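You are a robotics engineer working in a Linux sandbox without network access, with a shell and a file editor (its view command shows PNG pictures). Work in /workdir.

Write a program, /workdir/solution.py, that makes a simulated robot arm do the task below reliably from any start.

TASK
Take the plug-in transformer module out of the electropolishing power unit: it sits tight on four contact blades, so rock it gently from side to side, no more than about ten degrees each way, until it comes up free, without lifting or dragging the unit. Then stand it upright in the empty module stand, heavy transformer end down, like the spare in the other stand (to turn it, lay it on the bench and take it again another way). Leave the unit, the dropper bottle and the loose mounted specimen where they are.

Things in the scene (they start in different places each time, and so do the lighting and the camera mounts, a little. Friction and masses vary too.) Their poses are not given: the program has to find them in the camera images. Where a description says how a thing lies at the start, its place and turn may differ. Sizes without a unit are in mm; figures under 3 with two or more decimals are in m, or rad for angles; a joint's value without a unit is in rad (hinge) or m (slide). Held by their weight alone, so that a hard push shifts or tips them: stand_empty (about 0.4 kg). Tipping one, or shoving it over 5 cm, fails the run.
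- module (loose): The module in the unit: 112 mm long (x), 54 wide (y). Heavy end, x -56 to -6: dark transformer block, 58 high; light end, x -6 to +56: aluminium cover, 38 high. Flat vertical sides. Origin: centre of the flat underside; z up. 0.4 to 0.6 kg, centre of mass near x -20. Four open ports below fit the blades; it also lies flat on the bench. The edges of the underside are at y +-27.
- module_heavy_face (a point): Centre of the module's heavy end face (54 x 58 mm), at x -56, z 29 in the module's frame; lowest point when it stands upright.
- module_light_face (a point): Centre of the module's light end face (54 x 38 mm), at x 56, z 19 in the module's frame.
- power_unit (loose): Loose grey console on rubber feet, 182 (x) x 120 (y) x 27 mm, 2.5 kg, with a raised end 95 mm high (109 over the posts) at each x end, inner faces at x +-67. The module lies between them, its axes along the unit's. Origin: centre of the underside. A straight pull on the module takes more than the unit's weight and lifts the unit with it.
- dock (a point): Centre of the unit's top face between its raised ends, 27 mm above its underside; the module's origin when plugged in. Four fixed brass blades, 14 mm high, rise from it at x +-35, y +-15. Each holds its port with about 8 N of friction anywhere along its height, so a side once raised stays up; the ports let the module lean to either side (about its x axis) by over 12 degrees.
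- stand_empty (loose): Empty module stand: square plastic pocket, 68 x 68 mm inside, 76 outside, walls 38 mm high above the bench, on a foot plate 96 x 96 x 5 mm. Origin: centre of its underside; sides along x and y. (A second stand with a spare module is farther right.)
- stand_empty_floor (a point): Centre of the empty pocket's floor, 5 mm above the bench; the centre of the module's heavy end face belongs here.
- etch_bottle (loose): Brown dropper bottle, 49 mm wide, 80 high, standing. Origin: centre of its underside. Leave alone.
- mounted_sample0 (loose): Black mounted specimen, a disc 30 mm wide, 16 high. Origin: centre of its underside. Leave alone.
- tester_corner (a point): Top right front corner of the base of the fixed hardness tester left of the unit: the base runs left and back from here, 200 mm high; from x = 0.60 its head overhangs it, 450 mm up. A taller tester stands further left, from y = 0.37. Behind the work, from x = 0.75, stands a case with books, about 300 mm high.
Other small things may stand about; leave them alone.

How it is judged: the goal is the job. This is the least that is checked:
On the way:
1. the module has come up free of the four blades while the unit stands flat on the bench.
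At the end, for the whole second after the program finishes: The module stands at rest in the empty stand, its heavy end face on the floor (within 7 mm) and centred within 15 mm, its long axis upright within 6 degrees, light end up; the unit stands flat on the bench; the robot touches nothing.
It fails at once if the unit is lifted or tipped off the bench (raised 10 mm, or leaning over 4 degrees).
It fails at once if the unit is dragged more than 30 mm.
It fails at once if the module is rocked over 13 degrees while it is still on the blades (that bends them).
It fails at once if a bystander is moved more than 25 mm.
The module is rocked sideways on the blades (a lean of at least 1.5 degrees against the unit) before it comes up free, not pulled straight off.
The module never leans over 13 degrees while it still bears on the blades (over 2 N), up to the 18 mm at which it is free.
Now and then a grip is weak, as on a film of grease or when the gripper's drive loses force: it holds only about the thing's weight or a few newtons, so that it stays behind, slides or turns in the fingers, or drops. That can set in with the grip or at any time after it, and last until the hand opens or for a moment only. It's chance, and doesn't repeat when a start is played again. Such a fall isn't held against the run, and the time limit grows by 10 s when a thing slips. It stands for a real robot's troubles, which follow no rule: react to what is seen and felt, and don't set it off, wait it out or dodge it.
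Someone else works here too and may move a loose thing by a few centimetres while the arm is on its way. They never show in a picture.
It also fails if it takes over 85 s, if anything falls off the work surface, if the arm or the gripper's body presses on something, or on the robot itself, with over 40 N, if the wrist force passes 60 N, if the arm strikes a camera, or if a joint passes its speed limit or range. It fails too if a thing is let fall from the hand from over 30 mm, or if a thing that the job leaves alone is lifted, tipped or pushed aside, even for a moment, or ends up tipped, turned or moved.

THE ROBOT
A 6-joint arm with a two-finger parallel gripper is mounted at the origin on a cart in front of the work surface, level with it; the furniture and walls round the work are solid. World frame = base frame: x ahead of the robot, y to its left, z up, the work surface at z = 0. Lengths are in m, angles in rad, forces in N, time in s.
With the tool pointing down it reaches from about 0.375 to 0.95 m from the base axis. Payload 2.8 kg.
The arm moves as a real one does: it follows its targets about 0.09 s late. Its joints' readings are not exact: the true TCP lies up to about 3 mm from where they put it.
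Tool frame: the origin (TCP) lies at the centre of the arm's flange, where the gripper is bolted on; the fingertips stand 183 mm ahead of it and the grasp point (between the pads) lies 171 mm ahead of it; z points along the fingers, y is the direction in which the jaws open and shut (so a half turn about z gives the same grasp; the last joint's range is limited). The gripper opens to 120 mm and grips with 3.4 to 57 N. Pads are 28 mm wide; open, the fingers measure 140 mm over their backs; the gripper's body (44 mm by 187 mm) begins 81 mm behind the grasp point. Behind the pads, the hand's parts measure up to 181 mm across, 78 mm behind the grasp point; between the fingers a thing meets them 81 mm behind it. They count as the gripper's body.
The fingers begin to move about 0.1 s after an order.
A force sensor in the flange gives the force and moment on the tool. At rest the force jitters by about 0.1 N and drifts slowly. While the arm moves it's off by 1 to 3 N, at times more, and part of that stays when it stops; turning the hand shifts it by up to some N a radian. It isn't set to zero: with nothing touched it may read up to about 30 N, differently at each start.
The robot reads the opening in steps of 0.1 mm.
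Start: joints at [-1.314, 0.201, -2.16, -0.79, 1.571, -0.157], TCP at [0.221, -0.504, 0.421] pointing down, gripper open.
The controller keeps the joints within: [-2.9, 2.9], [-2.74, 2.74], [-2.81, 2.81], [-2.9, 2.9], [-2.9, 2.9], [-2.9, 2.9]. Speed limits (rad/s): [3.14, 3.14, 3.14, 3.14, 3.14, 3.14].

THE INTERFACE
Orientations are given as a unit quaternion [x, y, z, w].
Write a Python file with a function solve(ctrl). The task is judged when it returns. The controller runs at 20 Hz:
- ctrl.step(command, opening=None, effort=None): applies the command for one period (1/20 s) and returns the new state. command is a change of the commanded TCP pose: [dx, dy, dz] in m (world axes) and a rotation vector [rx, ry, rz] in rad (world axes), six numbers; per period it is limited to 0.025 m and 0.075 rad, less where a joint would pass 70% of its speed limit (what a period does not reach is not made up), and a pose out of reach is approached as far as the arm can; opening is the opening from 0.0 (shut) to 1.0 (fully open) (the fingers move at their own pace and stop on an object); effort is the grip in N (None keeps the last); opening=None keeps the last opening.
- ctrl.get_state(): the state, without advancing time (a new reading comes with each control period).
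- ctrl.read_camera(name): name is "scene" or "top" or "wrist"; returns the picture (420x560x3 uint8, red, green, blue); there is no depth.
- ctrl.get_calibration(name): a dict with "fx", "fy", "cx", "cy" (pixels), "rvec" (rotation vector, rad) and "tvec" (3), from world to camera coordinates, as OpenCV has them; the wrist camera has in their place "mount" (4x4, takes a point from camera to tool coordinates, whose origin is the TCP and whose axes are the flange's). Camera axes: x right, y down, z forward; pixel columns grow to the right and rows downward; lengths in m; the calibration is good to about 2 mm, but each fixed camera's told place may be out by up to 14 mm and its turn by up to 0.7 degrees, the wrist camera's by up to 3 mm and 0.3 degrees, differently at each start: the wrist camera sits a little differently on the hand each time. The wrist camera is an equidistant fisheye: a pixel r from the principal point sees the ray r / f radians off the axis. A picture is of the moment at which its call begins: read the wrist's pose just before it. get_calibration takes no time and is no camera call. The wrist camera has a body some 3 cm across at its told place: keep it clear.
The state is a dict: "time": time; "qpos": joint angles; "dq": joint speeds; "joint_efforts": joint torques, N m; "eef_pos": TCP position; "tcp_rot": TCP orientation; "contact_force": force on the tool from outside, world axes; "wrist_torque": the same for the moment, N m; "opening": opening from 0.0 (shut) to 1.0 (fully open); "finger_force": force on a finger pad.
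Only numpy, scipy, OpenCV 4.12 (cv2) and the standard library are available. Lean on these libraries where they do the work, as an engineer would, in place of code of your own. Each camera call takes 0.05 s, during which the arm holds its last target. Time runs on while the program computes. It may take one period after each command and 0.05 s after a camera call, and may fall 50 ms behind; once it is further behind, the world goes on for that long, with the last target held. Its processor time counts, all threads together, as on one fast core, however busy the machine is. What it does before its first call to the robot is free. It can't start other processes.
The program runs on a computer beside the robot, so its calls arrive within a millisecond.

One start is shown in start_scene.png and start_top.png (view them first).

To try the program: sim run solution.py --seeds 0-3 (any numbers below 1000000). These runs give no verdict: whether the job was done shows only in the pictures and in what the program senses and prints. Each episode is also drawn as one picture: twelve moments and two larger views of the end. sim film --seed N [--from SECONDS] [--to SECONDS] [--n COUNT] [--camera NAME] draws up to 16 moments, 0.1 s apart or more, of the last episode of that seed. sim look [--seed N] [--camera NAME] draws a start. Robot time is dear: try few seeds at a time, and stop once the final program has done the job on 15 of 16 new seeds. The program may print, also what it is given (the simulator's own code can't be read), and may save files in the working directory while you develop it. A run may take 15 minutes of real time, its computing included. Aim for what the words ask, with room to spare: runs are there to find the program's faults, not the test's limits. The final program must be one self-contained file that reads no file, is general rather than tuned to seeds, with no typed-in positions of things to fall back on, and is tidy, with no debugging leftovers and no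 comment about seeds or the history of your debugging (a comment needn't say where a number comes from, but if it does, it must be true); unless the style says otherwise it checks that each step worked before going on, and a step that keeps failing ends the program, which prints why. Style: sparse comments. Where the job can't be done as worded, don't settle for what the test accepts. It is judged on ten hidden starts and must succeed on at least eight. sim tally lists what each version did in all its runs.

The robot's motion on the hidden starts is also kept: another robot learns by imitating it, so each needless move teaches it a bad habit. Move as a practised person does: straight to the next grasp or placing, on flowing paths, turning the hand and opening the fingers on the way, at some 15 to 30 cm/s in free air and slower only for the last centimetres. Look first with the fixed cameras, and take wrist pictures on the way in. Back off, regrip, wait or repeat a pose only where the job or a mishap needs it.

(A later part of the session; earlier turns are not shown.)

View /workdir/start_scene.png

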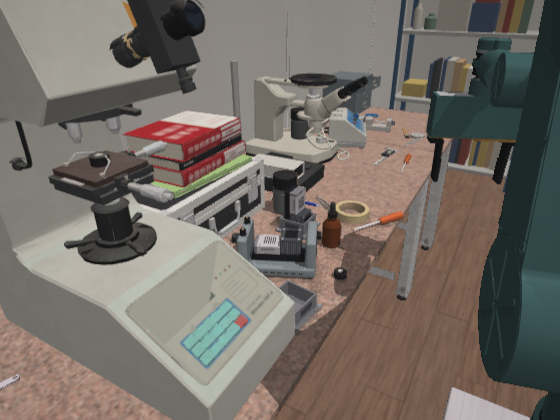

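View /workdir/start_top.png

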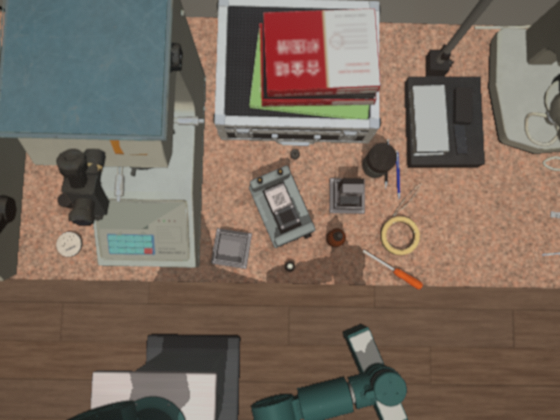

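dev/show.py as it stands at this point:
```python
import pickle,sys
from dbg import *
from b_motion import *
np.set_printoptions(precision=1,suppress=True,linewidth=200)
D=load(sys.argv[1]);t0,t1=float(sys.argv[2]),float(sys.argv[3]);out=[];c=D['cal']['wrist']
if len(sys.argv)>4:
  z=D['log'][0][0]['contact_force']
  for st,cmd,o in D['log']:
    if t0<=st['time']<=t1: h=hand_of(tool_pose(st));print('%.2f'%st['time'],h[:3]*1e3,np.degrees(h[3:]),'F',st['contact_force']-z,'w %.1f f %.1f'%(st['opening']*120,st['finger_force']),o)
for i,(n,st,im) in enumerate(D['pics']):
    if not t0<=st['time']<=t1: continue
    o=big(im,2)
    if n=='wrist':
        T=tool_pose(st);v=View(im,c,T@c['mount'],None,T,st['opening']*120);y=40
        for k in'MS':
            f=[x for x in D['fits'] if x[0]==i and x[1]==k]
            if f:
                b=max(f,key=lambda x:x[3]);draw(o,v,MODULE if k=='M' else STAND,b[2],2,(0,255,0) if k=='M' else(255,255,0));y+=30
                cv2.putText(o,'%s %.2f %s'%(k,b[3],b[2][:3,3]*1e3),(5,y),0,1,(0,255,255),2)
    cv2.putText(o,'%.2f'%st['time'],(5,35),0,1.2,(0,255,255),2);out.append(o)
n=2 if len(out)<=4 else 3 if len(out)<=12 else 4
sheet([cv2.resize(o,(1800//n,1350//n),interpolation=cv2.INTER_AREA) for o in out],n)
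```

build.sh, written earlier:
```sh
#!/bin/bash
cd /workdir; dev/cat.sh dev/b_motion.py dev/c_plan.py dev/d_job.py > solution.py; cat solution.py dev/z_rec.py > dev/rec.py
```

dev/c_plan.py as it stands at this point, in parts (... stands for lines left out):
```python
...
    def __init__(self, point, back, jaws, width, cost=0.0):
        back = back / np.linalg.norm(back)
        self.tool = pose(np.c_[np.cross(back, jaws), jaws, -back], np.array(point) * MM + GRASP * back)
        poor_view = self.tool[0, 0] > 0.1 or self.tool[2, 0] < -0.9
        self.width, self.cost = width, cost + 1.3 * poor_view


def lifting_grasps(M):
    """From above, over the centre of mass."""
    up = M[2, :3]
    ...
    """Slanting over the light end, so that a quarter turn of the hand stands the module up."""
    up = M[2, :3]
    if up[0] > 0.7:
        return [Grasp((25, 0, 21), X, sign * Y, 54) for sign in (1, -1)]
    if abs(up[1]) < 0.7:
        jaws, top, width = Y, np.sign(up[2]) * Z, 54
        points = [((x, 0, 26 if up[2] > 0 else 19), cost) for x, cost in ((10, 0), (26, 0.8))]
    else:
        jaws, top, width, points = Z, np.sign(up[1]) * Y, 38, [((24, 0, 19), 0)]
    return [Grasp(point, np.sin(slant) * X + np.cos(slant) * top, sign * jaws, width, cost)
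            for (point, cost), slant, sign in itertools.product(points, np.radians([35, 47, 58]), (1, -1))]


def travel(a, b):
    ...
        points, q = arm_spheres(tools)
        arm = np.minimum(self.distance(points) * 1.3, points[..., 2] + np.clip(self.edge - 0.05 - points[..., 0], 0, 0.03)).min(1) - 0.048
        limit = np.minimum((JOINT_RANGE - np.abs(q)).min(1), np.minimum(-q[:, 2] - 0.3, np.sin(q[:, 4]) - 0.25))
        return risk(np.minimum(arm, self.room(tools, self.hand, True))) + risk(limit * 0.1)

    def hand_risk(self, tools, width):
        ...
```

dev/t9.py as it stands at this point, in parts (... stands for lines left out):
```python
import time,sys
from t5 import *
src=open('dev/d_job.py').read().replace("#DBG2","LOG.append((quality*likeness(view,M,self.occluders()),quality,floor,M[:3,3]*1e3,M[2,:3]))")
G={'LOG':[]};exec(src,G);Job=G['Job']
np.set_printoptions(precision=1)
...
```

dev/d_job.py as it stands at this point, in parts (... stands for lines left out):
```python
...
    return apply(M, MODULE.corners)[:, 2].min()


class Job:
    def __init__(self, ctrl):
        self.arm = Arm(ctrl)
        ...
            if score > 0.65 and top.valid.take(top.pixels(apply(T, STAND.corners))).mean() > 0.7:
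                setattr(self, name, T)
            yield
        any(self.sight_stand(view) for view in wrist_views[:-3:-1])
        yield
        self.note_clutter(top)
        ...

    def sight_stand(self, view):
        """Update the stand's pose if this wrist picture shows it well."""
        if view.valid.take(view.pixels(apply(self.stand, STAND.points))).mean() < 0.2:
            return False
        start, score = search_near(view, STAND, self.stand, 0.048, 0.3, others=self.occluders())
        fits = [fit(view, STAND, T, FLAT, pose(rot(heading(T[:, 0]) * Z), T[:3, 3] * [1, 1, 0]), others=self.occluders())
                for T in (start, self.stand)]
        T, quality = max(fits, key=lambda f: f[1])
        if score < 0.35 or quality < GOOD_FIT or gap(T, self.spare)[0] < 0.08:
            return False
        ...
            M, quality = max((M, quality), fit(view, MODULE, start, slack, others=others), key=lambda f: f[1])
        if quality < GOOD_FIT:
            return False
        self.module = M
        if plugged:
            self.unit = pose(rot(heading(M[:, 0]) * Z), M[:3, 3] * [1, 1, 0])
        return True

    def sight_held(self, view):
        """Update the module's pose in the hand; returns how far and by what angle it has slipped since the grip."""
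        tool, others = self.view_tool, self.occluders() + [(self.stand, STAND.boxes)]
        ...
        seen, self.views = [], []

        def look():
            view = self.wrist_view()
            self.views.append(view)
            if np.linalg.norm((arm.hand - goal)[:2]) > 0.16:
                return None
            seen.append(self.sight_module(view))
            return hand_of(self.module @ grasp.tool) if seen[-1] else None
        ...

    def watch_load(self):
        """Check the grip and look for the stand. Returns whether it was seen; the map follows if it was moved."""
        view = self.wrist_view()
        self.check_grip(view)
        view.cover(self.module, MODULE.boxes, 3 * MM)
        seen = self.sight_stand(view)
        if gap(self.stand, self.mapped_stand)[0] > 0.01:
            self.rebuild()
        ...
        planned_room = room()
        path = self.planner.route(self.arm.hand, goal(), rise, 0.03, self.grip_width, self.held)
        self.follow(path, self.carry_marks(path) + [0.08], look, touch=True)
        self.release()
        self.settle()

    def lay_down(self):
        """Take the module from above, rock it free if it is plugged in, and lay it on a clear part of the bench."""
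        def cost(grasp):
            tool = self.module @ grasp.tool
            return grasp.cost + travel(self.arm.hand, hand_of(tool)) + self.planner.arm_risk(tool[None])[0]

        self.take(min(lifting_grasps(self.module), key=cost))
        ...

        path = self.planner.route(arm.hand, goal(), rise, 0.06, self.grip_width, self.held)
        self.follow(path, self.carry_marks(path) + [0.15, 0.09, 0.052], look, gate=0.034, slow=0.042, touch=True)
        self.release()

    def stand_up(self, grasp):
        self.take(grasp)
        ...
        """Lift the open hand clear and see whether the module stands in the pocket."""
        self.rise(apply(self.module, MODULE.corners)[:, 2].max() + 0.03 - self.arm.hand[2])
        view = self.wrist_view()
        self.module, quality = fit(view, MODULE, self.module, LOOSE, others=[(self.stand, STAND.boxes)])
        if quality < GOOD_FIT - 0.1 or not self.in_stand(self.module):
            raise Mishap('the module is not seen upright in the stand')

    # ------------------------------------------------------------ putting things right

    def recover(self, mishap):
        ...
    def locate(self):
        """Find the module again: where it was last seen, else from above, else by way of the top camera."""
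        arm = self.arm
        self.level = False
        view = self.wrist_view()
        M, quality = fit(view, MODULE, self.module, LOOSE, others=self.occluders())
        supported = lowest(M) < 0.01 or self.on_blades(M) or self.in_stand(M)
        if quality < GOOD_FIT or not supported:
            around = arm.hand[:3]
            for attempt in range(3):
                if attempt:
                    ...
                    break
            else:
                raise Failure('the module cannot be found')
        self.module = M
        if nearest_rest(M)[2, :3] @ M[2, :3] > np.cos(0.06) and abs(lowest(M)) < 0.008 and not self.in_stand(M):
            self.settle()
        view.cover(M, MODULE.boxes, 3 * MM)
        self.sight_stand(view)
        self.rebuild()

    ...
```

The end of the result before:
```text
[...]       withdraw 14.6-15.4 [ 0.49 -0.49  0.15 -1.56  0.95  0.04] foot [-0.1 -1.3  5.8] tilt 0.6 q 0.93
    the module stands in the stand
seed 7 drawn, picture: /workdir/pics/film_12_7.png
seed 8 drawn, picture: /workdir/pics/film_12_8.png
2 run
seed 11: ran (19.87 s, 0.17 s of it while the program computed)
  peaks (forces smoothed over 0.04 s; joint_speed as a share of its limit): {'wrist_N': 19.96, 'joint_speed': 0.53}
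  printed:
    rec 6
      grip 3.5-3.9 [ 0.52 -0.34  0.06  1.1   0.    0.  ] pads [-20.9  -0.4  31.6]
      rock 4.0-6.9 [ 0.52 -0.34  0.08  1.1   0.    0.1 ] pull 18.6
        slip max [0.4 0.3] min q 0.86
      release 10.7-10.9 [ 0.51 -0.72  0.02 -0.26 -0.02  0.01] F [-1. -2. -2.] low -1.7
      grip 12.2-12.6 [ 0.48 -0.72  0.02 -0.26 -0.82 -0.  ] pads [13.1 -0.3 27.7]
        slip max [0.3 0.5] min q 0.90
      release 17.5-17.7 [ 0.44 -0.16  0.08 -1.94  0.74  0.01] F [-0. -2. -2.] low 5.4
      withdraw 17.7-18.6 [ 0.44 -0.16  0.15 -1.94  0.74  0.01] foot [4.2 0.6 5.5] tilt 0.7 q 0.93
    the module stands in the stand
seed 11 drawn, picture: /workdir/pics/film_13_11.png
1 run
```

```bash
cd /workdir; python3 dev/show.py 5 10.5 16.3; cp m.png m2.png; python3 dev/show.py 5 20.5 38.5; python3 dev/show.py 5 25.6 27 log >/tmp/l; python3 dev/show.py 5 20.5 38.5; cat /tmp/l
```

View /workdir/m2.png

View /workdir/m.png

```text
25.67 [ 441.3 -177.9  139.8] [-71.7  -4.5  -0.3] F [-1.1 -0.2 -9.3] w 53.8 f 56.8 None
25.72 [ 441.4 -177.4  136.2] [-71.6  -4.5  -0.3] F [-2.1  0.6 -4.6] w 53.8 f 56.8 None
25.77 [ 444.  -178.6  133.2] [-71.7  -4.7   0.1] F [ 2.2 -1.5 -3.4] w 53.8 f 56.8 None
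25.82 [ 442.9 -178.4  128.4] [-71.7  -4.7  -0.1] F [-0.9 -1.  -5.5] w 53.8 f 56.8 None
25.87 [ 443.2 -176.8  124.2] [-71.7  -4.3   0. ] F [-0.1  1.4 -7. ] w 53.8 f 56.8 None
25.92 [ 444.2 -177.7  121.9] [-71.7  -4.5   0.1] F [ 0.1 -0.5 -4.6] w 53.8 f 56.8 None
25.97 [ 444.5 -178.   119.1] [-71.7  -4.6   0.2] F [ 0.  -1.3 -4.3] w 53.8 f 56.8 None
26.02 [ 444.4 -177.2  115.5] [-71.7  -4.4   0.2] F [ 0.4  0.1 -6. ] w 53.8 f 56.8 None
26.07 [ 444.3 -177.4  112.3] [-71.7  -4.4   0.2] F [ 0.  -0.2 -5.4] w 53.8 f 56.8 None
26.12 [ 444.5 -177.5  109.3] [-71.7  -4.4   0.2] F [-0.1 -1.7 -5. ] w 53.8 f 56.8 None
26.17 [ 444.5 -176.9  106.1] [-71.6  -4.4   0.2] F [-0.3 -0.4 -4.8] w 53.8 f 56.8 None
26.22 [ 444.4 -176.5  102.8] [-71.6  -4.4   0.2] F [-0.1 -0.4 -5.7] w 53.8 f 56.8 None
26.27 [ 444.3 -176.3   99.6] [-71.6  -4.4   0.2] F [-0.  -0.9 -5.5] w 53.8 f 56.8 None
26.32 [ 444.3 -176.3   96.7] [-71.5  -4.4   0.1] F [ 0.7 -1.1 -4.3] w 53.8 f 56.8 None
26.37 [ 444.1 -176.1   93.7] [-71.5  -4.4   0.1] F [ 1.1 -1.1 -3.3] w 53.8 f 56.8 None
26.42 [ 443.7 -175.7   90.8] [-71.5  -4.3   0.1] F [-0.2 -1.1 -5.6] w 53.8 f 56.8 None
26.47 [ 443.9 -175.6   88.7] [-71.5  -4.3   0.1] F [ 0.3 -0.8 -5.2] w 53.8 f 56.8 None
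26.52 [ 444.3 -175.6   87.4] [-71.5  -4.3   0.1] F [ 0.5 -0.5 -5.8] w 53.8 f 56.8 None
26.57 [ 444.6 -175.8   86.8] [-71.5  -4.4   0.1] F [ 0.4 -0.5 -5.3] w 53.8 f 56.8 None
26.62 [ 445.3 -176.1   86.4] [-71.5  -4.4   0.2] F [ 0.2 -0.7 -3.1] w 53.8 f 56.8 None
26.67 [ 446.  -176.6   86.3] [-71.4  -4.6   0.3] F [ 0.4 -1.3 -0.4] w 53.8 f 56.8 None
26.72 [ 446.8 -177.1   86.2] [-71.5  -4.7   0.4] F [-1.2  0.1  3.6] w 53.8 f 56.8 None
26.77 [ 447.6 -177.6   86.1] [-71.5  -4.9   0.6] F [-1.7  1.1  8.7] w 53.8 f 56.8 0.6666666666666666
26.82 [ 448.2 -177.9   86. ] [-71.5  -5.    0.6] F [-2.   1.7 11.2] w 53.8 f 56.8 0.6666666666666666
26.87 [ 447.3 -177.3   84.5] [-71.5  -4.8   0.5] F [ 0.8 -0.7  0.6] w 60.0 f 0.0 0.6666666666666666
26.92 [ 446.9 -177.1   84.2] [-71.5  -4.7   0.4] F [ 0.  -1.   0.3] w 71.0 f 0.0 0.6666666666666666
26.97 [ 447.7 -177.5   84.7] [-71.5  -4.8   0.5] F [ 0.6 -1.3  0.9] w 76.9 f 0.0 None
Traceback (most recent call last):
  File "/workdir/dev/show.py", line 22, in <module>
    sheet([cv2.resize(o,(1800//n,1350//n),interpolation=cv2.INTER_AREA) for o in out],n)
    ~~~~~^^^^^^^^^^^^^^^^^^^^^^^^^^^^^^^^^^^^^^^^^^^^^^^^^^^^^^^^^^^^^^^^^^^^^^^^^^^^^^^
  File "/workdir/dev/dbg.py", line 14, in sheet
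    cv2.imwrite(name,np.vstack([np.hstack(ims[i:i+n]) for i in range(0,len(ims),n)]))
                     ~~~~~~~~~^^^^^^^^^^^^^^^^^^^^^^^^^^^^^^^^^^^^^^^^^^^^^^^^^^^^^^
ValueError: need at least one array to concatenate
```

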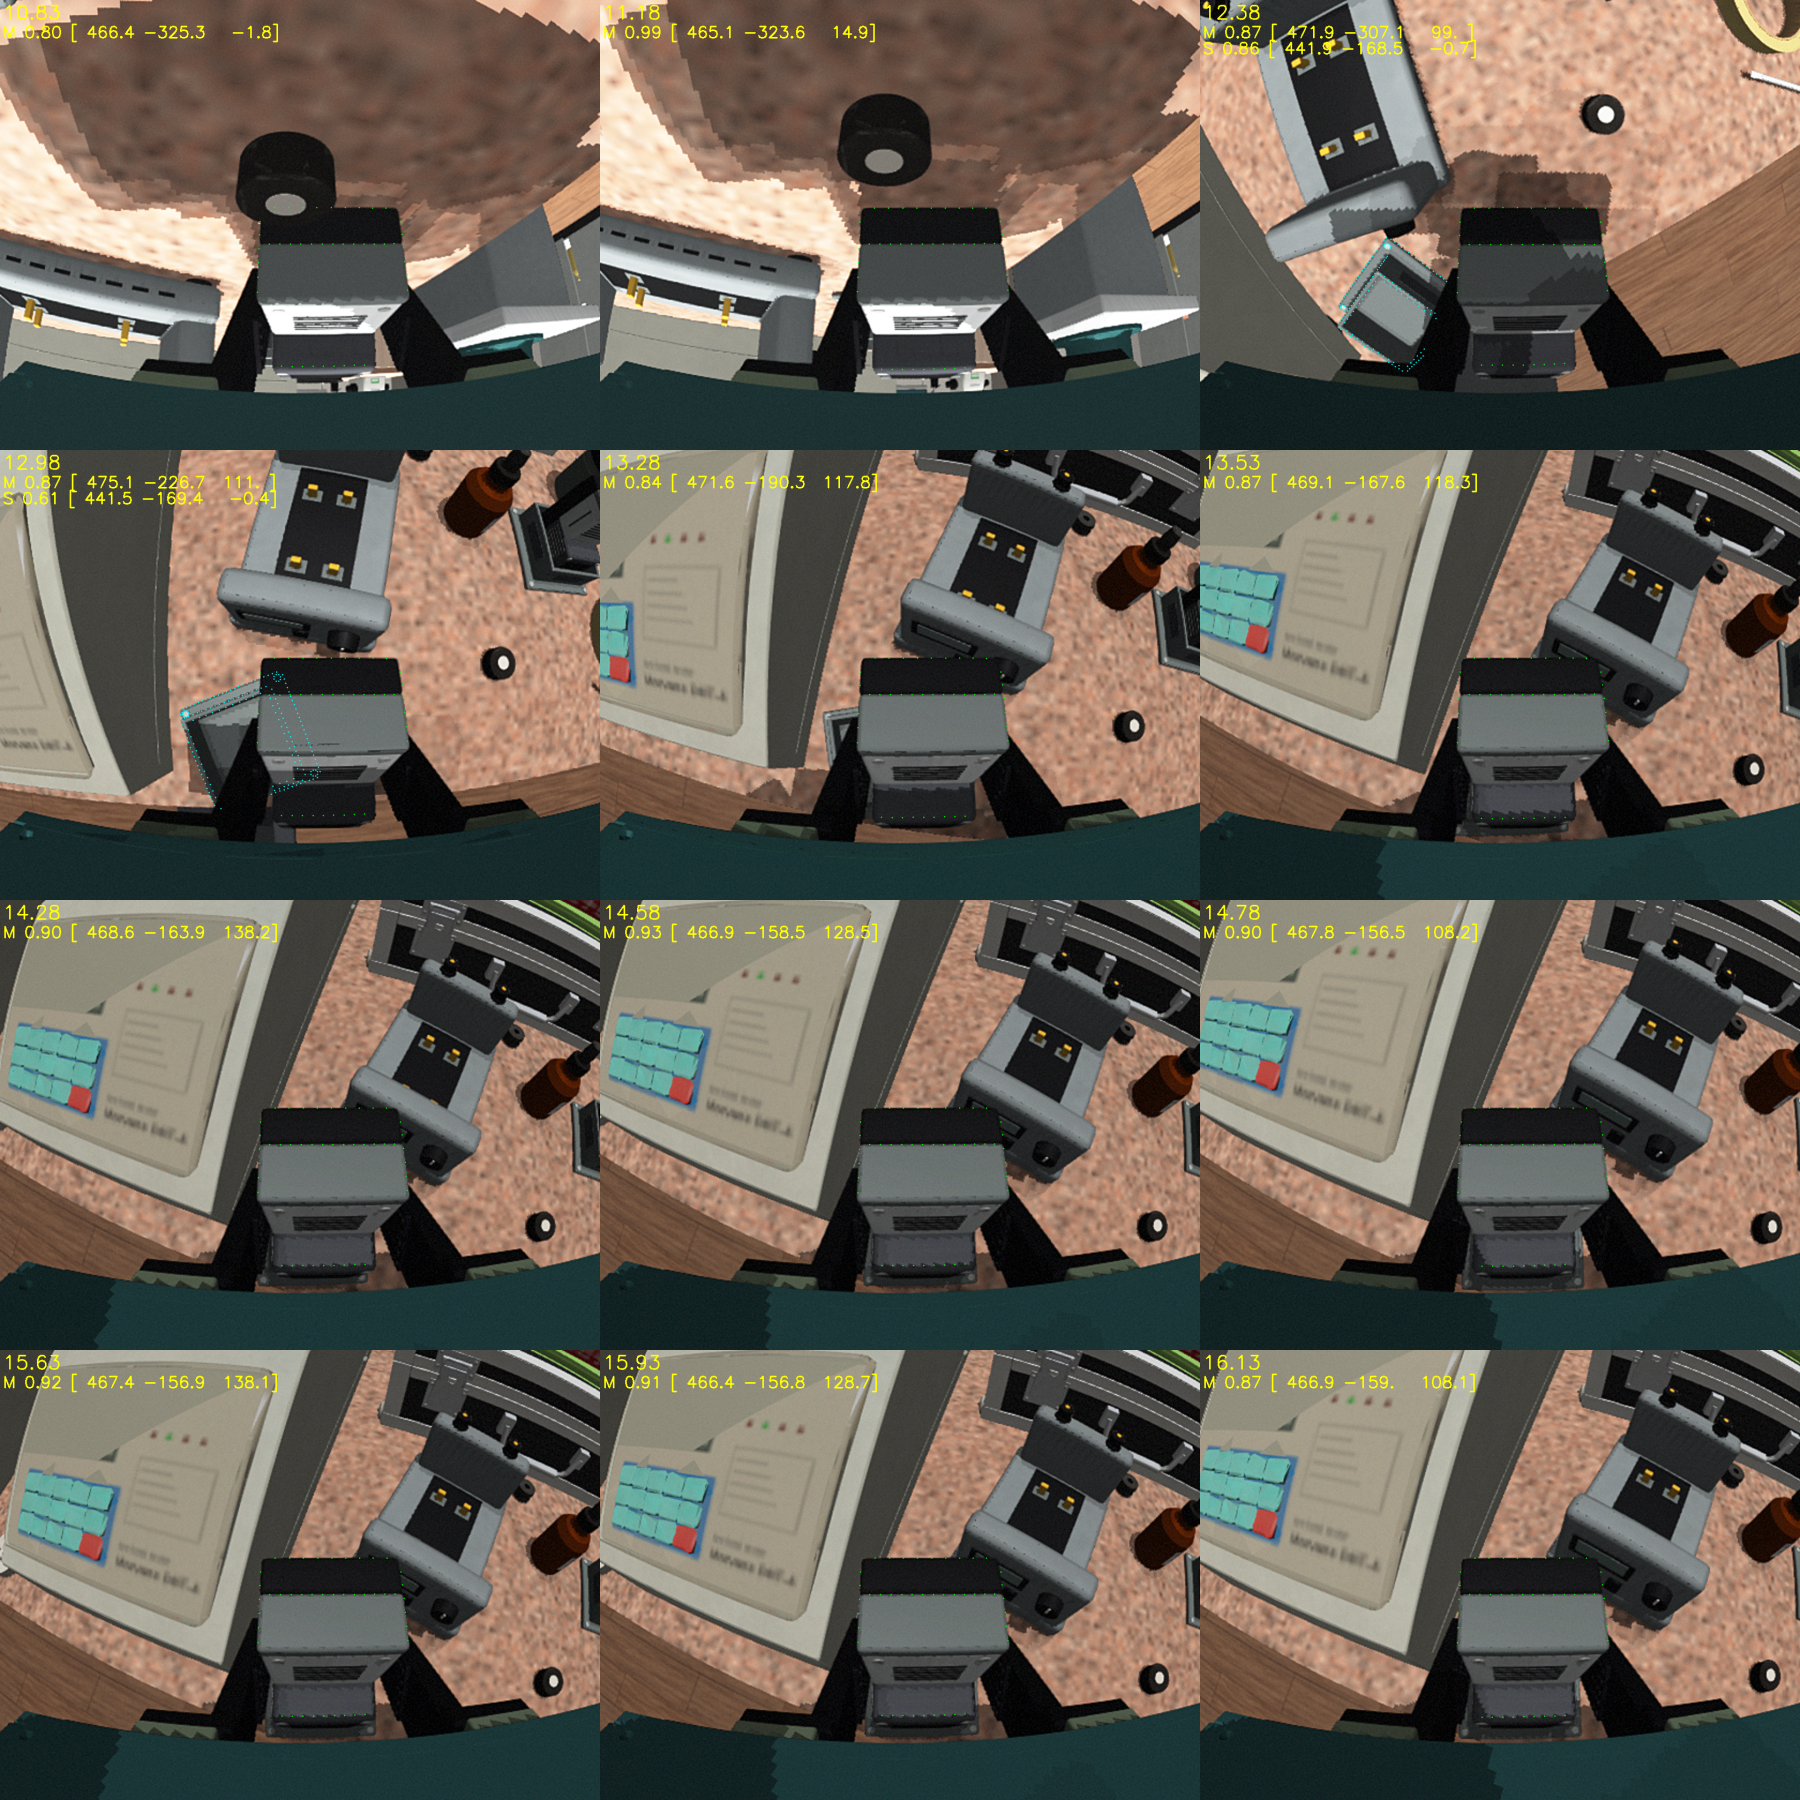

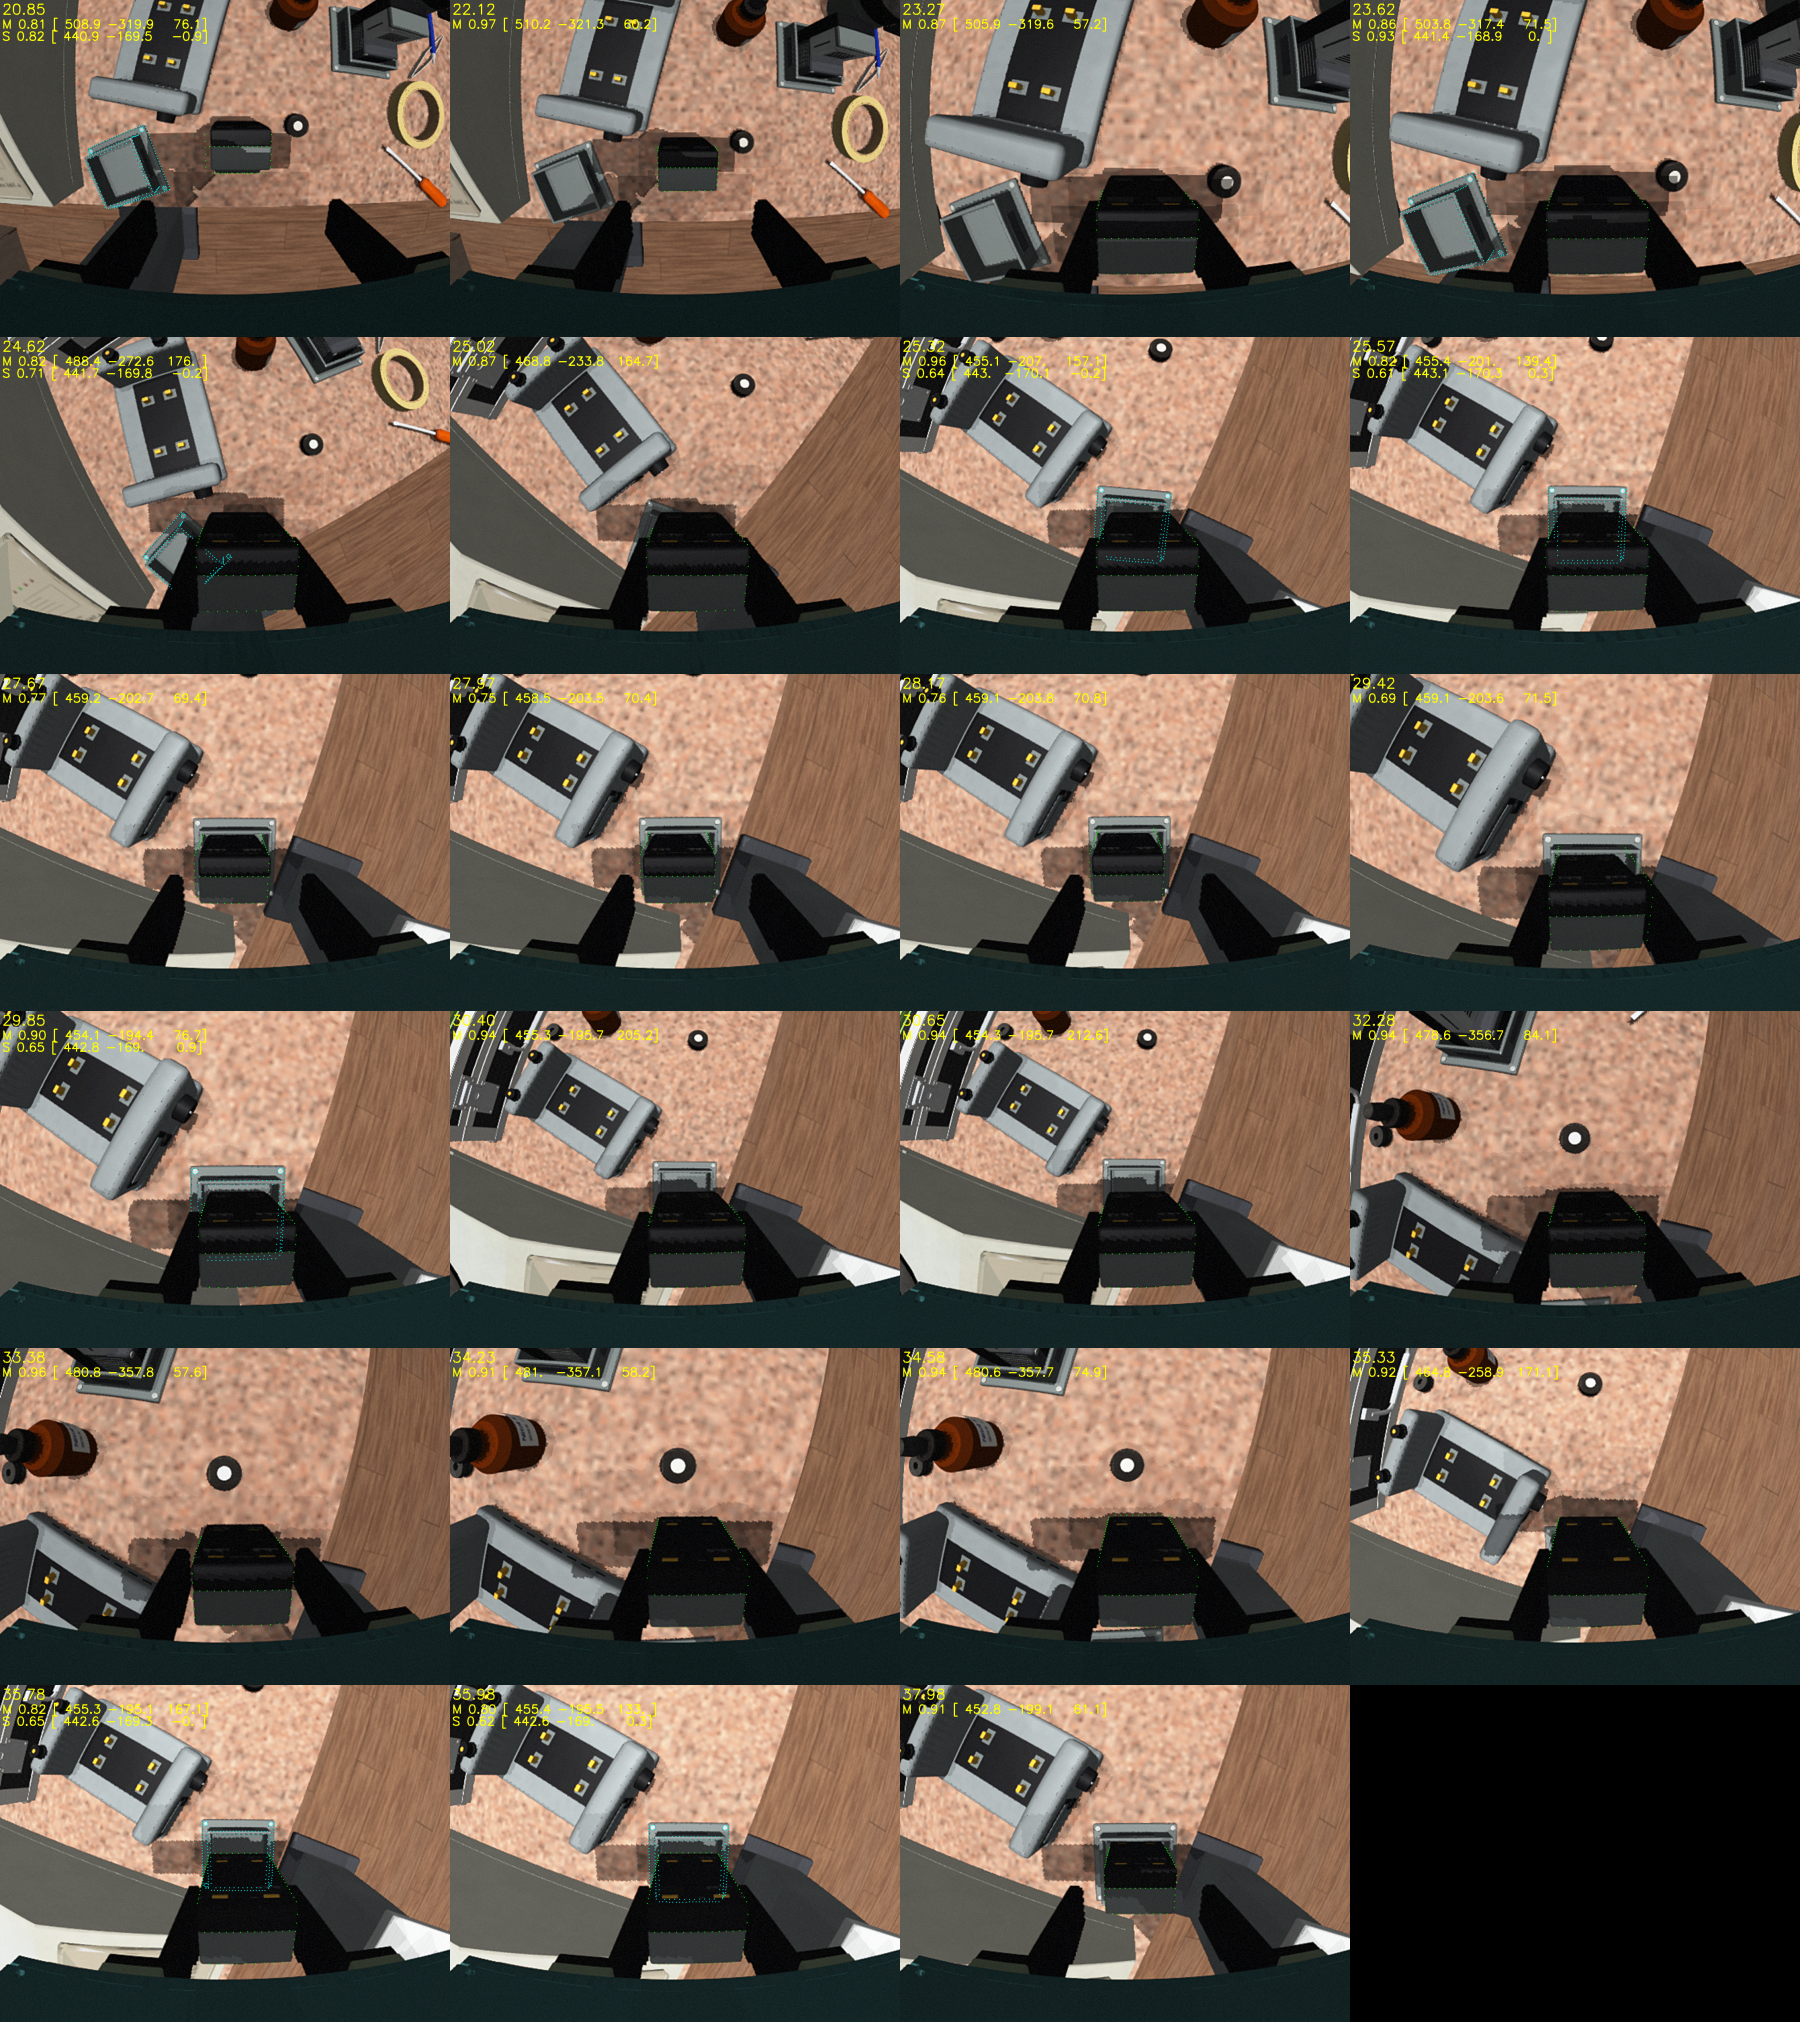

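```bash
cd /workdir; python3 - <<'E'
s=open('dev/c_plan.py').read()
s=s.replace("""        poor_view = self.tool[0, 0] > 0.1 or self.tool[2, 0] < -0.9
        self.width, self.cost = width, cost + 1.3 * poor_view
""","""        self.width, self.cost = width, cost
        # From the light side or from behind the underside, the module hides the stand from the wrist camera.
        self.blind = self.tool[0, 0] > 0.1 or self.tool[2, 0] < -0.9
""")
s=s.replace("return [Grasp((25, 0, 21), X, sign * Y, 54) for sign in (1, -1)]","return [Grasp((25, 0, 21), X + 0.35 * Z, Y, 54), Grasp((25, 0, 21), X, Y, 54, 1.0)]")
s=s.replace("""    return [Grasp(point, np.sin(slant) * X + np.cos(slant) * top, sign * jaws, width, cost)
            for (point, cost), slant, sign in itertools.product(points, np.radians([35, 47, 58]), (1, -1))]
""","""    grasps = [Grasp(point, np.sin(slant) * X + np.cos(slant) * top, sign * jaws, width, cost)
              for (point, cost), slant, sign in itertools.product(points, np.radians([35, 47, 58]), (1, -1))]
    return [grasp for grasp in grasps if not grasp.blind]
""")
s=s.replace("risk(limit * 0.1)","risk(limit * 0.14)")
open('dev/c_plan.py','w').write(s)
s=open('dev/d_job.py').read()
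s=s.replace("return grasp.cost + travel(self.arm.hand, hand_of(tool))","return 4 * grasp.blind + travel(self.arm.hand, hand_of(tool))")
s=s.replace("""        if view.valid.take(view.pixels(apply(self.stand, STAND.points))).mean() < 0.2:
            return False
        start, score = search_near(view, STAND, self.stand, 0.048, 0.3, others=self.occluders())
        fits = [fit(view, STAND, T, FLAT, pose(rot(heading(T[:, 0]) * Z), T[:3, 3] * [1, 1, 0]), others=self.occluders())
                for T in (start, self.stand)]
""","""        view.cover(self.module, MODULE.boxes, 3 * MM)
        if view.valid.take(view.pixels(apply(self.stand, STAND.points))).mean() < 0.15:
            return False
        others = self.occluders() + [(self.module, MODULE.boxes)]
        start, score = search_near(view, STAND, self.stand, 0.048, 0.3, others=self.occluders())
        fits = [fit(view, STAND, T, FLAT, shifted(T, -T[2, 3] * Z), others=others) for T in (start, self.stand)]
""").replace("        view.cover(self.module, MODULE.boxes, 3 * MM)\n        seen = self.sight_stand","        seen = self.sight_stand").replace("        view.cover(M, MODULE.boxes, 3 * MM)\n","")
s=s.replace("any(self.sight_stand(view) for view in wrist_views[:-3:-1])","any(self.sight_stand(view) for view in wrist_views[:-3:-1])")
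a=s.index("        self.module, quality = fit(view, MODULE, self.module, LOOSE, others=[(self.stand");b=s.index("    # ------------------------------------------------------------ putting")
s=s[:a]+'''        if self.sight_resting(view, self.module) < GOOD_FIT - 0.05 or not self.in_stand(self.module):
            raise Mishap('the module is not seen upright in the stand')

'''+s[b:]
a=s.index("        self.level = False\n        view = self.wrist_view()");b=s.index("            around = arm.hand[:3]")
s=s[:a]+'''        view = self.wrist_view()
        quality = self.sight_resting(view, self.module)
        if quality < GOOD_FIT or not (lowest(self.module) < 0.012 or self.on_blades(self.module)):
'''+s[b:]
a=s.index("        self.module = M\n        if nearest_rest(M)");b=s.index("    def run(")
s=s[:a]+'''            self.sight_resting(view, M)
        self.sight_stand(view)
        self.rebuild()

'''+s[b:]
s=s.replace("        self.release()\n        self.settle()\n","        self.release()\n        self.module, self.level = settled(self.module), True\n")
s=s.replace("    def sight_held(",'''    def sight_resting(self, view, start):
        """Update the pose of a module that may lie askew, taking it to rest squarely if that fits as well."""
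        others = self.occluders() + [(self.stand, STAND.boxes)]
        self.module, quality = fit(view, MODULE, start, LOOSE, others=others)
        self.level = False
        if not self.on_unit(self.module) and nearest_rest(self.module)[2, :3] @ self.module[2, :3] > 0.97:
            flat = settled(self.module)
            if np.linalg.norm((apply(flat, CENTRE) - self.stand[:3, 3])[:2]) < 0.03:
                flat = shifted(flat, POCKET_FLOOR * Z)
            flat, flat_quality = fit(view, MODULE, search_edges(view, MODULE, [flat], square(0.01, 2 * MM), others), FLAT, others=others)
            if flat_quality > quality - 0.08:
                self.module, self.level, quality = flat, True, flat_quality
        return quality

    def sight_held(''')
s=s.replace("class Job:",'''def settled(M):
    """The nearest pose in which the module rests squarely on the bench."""
    rest = nearest_rest(M)
    matrix = rot(heading((M[:3, :3] @ rest[:3, :3].T)[:, 0]) * Z) @ rest[:3, :3]
    return pose(matrix, (apply(M, CENTRE) - matrix @ CENTRE) * [1, 1, 0] + rest[:3, 3])


class Job:''')
open('dev/d_job.py','w').write(s)
E
cat > dev/z_weak.py <<'E'

# dev only: weaken the grip on purpose. CASES: (grip number, seconds after the grip, effort, duration or None)
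import os
_n=len(glob.glob('data/w_*'))
while True:
    try: open(f'data/w_{_n}','x').close();break
    except FileExistsError: _n+=1
CASE=eval(open('data/cases').read())[_n];print('case',CASE)
W=dict(n=0,t=None,on=False,done=False)
_step=Tap.step
def step(s,cmd,o=None,e=None):
    t=s.c.get_state()['time']
    if e==GRIP:
        W['n']+=1
        if W['n']==CASE[0]: W['t']=t+CASE[1]
    if W['on'] and ((o or 0)>0 or (CASE[3] and t>W['t']+CASE[3])):
        W['on']=False;W['done']=True
        if not o: e=GRIP;o=0
    elif W['t'] and not W['done'] and not W['on'] and t>=W['t']:
        W['on']=True;print('   weak at %.1f'%t)
        if CASE[2]: e=CASE[2]
        else: o=.52
    return _step(s,cmd,o,e)
Tap.step=step
E
cat >> dev/build.sh <<'E'
cat dev/rec.py dev/z_weak.py > dev/weak.py
E
cd dev; python3 -c "
from c_plan import *
print([g.blind for g in turning_grasps(RESTS[1])],[len(turning_grasps(r)) for r in RESTS])"; cd ..
dev/build.sh; echo "[(2,0.2,5,None),(2,1.6,3.4,None),(1,4.0,3.4,None)]" > data/cases; sim run dev/rec.py --seeds 7;  sim run dev/weak.py --seeds 12-14
```

```text
[np.False_, np.False_] [6, 2, 3, 3, 6]
seed 7: ran (17.62 s, 0.32 s of it while the program computed)
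  peaks (forces smoothed over 0.04 s; joint_speed as a share of its limit): {'wrist_N': 23.91, 'joint_speed': 0.57}
  printed:
    rec 7
      grip 3.7-4.1 [ 0.6  -0.24  0.06 -3.38  0.   -0.  ] pads [-19.8   1.1  31.8]
      rock 4.2-6.3 [ 0.6  -0.24  0.07 -3.38  0.   -0.02] pull 13.8
        slip max [2.7 0.3] min q 0.84
      release 9.8-10.0 [ 0.44 -0.48  0.03 -1.57 -0.02  0.  ] F [3. 4. 0.] low -0.2
      grip 11.2-11.6 [ 0.44 -0.45  0.03 -1.58 -0.82  0.  ] pads [13.3  1.3 26. ]
        slip max [1.5 1.8] min q 0.73
      release 15.3-15.5 [ 0.44 -0.17  0.07 -1.22  0.73  0.02] F [-2. -0.  1.] low 5.7
      withdraw 15.5-16.3 [ 0.44 -0.17  0.15 -1.22  0.73  0.02] foot [ 1.3 -0.1  3.8] tilt 0.0 q 0.88
    the module stands in the stand
seed 7 drawn, picture: /workdir/pics/film_14_7.png
1 run
seed 12: ran (18.12 s, 0.57 s of it while the program computed)
  peaks (forces smoothed over 0.04 s; joint_speed as a share of its limit): {'wrist_N': 14.66, 'joint_speed': 0.45}
  printed:
    case (1, 4.0, 3.4, None)
    rec 10
      grip 3.2-3.6 [ 0.59 -0.31  0.06 -0.11  0.   -0.  ] pads [-19.6   0.8  31.2]
      rock 3.7-5.5 [ 0.59 -0.3   0.07 -0.11  0.   -0.1 ] pull 15.2
       weak at 7.5
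        slip max [0.6 0.4] min q 0.87
      release 9.8-10.0 [ 0.59 -0.77  0.03  0.26 -0.02  0.  ] F [ 1.  0. -0.] low -0.1
      grip 11.4-11.8 [ 0.56 -0.78  0.03  0.26 -1.01  0.  ] pads [ 9.8  0.8 27.7]
        slip max [0.8 0.5] min q 0.84
      release 15.7-15.9 [ 0.47 -0.5   0.07 -0.77  0.55  0.01] F [-3.  1. -1.] low 5.7
      withdraw 15.9-16.8 [ 0.47 -0.5   0.15 -0.77  0.55  0.01] foot [ 1.9 -1.9  3.8] tilt 0.0 q 0.87
    the module stands in the stand
seed 13: stopped at 20.70 s: the force at the wrist passed 60 N (20.7 s, 0.7 s of it while the program computed)
  peaks (forces smoothed over 0.04 s; joint_speed as a share of its limit): {'wrist_N': 60.46, 'joint_speed': 0.59}; upsets: ['stand_empty was moved 32 mm at 1.7 s']
  printed:
    case (2, 1.6, 3.4, None)
    rec 9
      grip 2.8-3.2 [ 0.59 -0.34  0.06 -1.15  0.    0.  ] pads [-20.   -1.   29.9]
      rock 3.3-5.6 [ 0.59 -0.34  0.08 -1.15  0.   -0.05] pull 13.3
        slip max [0.3 0.3] min q 0.83
      release 9.2-9.4 [ 0.49 -0.75  0.03 -0.78 -0.01  0.  ] F [-1. -1. -1.] low 0.3
      grip 10.7-11.1 [ 0.47 -0.73  0.03 -0.79 -0.82  0.  ] pads [11.7 -0.9 26.2]
       weak at 12.6
    13.0 s: the module is no longer seen in the hand
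        slip max [31.5 16. ] min q 0.87
      release 16.0-16.2 [ 0.46 -0.33  0.08 -1.57  0.61 -0.  ] F [ 3. -3.  3.] low -13.0
      recover 13.0-16.2 [ 0.46 -0.33  0.08 -1.57  0.61 -0.  ] 
      grip 17.0-17.4 [ 0.46 -0.3   0.08 -1.6   0.34 -0.  ] pads [28.5 -1.  21.3]
    the hand met something on its way; trying the stand again
    20.0 s: the hand met something on its way
        slip max [0.9 0.5] min q 0.74
      release 20.6-20.6 [ 0.42 -0.18  0.11 -2.07  0.35  0.01] F [-11.   3.  59.] low 33.7
      recover 20.0-20.6 [ 0.42 -0.18  0.11 -2.07  0.35  0.01] 
seed 14: ran (20.02 s, 2.62 s of it while the program computed)
  peaks (forces smoothed over 0.04 s; joint_speed as a share of its limit): {'wrist_N': 14.02, 'joint_speed': 0.39}
  printed:
    case (2, 0.2, 5, None)
    rec 8
      grip 3.4-3.8 [ 0.56 -0.33  0.06  0.57  0.    0.  ] pads [-20.6  -0.2  31.4]
      rock 3.8-5.6 [ 0.56 -0.32  0.07  0.57  0.   -0.08] pull 15.5
        slip max [0.5 0.1] min q 0.83
      release 9.4-9.6 [ 0.49 -0.76  0.03  0.   -0.02 -0.  ] F [-1. -0. -1.] low 0.1
      grip 10.8-11.2 [ 0.46 -0.76  0.02  0.   -0.82  0.  ] pads [12.  -0.2 26.2]
       weak at 11.3
    11.9 s: the module is no longer seen in the hand
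      recover 11.9-13.3 [ 0.5  -0.8   0.05  0.   -0.99 -0.  ] 
    13.3 s: the module is no longer seen in the hand
      recover 13.3-14.4 [ 0.5  -0.8   0.05  0.   -0.99 -0.  ] 
    14.4 s: the module is no longer seen in the hand
      recover 14.4-15.5 [ 0.5  -0.8   0.05  0.   -0.99 -0.  ] 
    15.5 s: the module is no longer seen in the hand
      recover 15.5-16.5 [ 0.5  -0.8   0.05  0.   -0.99 -0.  ] 
    16.5 s: the module is no longer seen in the hand
      recover 16.5-17.5 [ 0.5  -0.8   0.05  0.   -0.99 -0.  ] 
    17.5 s: the module is no longer seen in the hand
      recover 17.5-18.6 [ 0.5  -0.8   0.05  0.   -0.99 -0.  ] 
    18.6 s: the module is no longer seen in the hand
    stopped: too many tries have gone wrong
seed 12 drawn, picture: /workdir/pics/film_17_12.png
seed 13 drawn, picture: /workdir/pics/film_17_13.png
seed 14 drawn, picture: /workdir/pics/film_17_14.png
3 run
```

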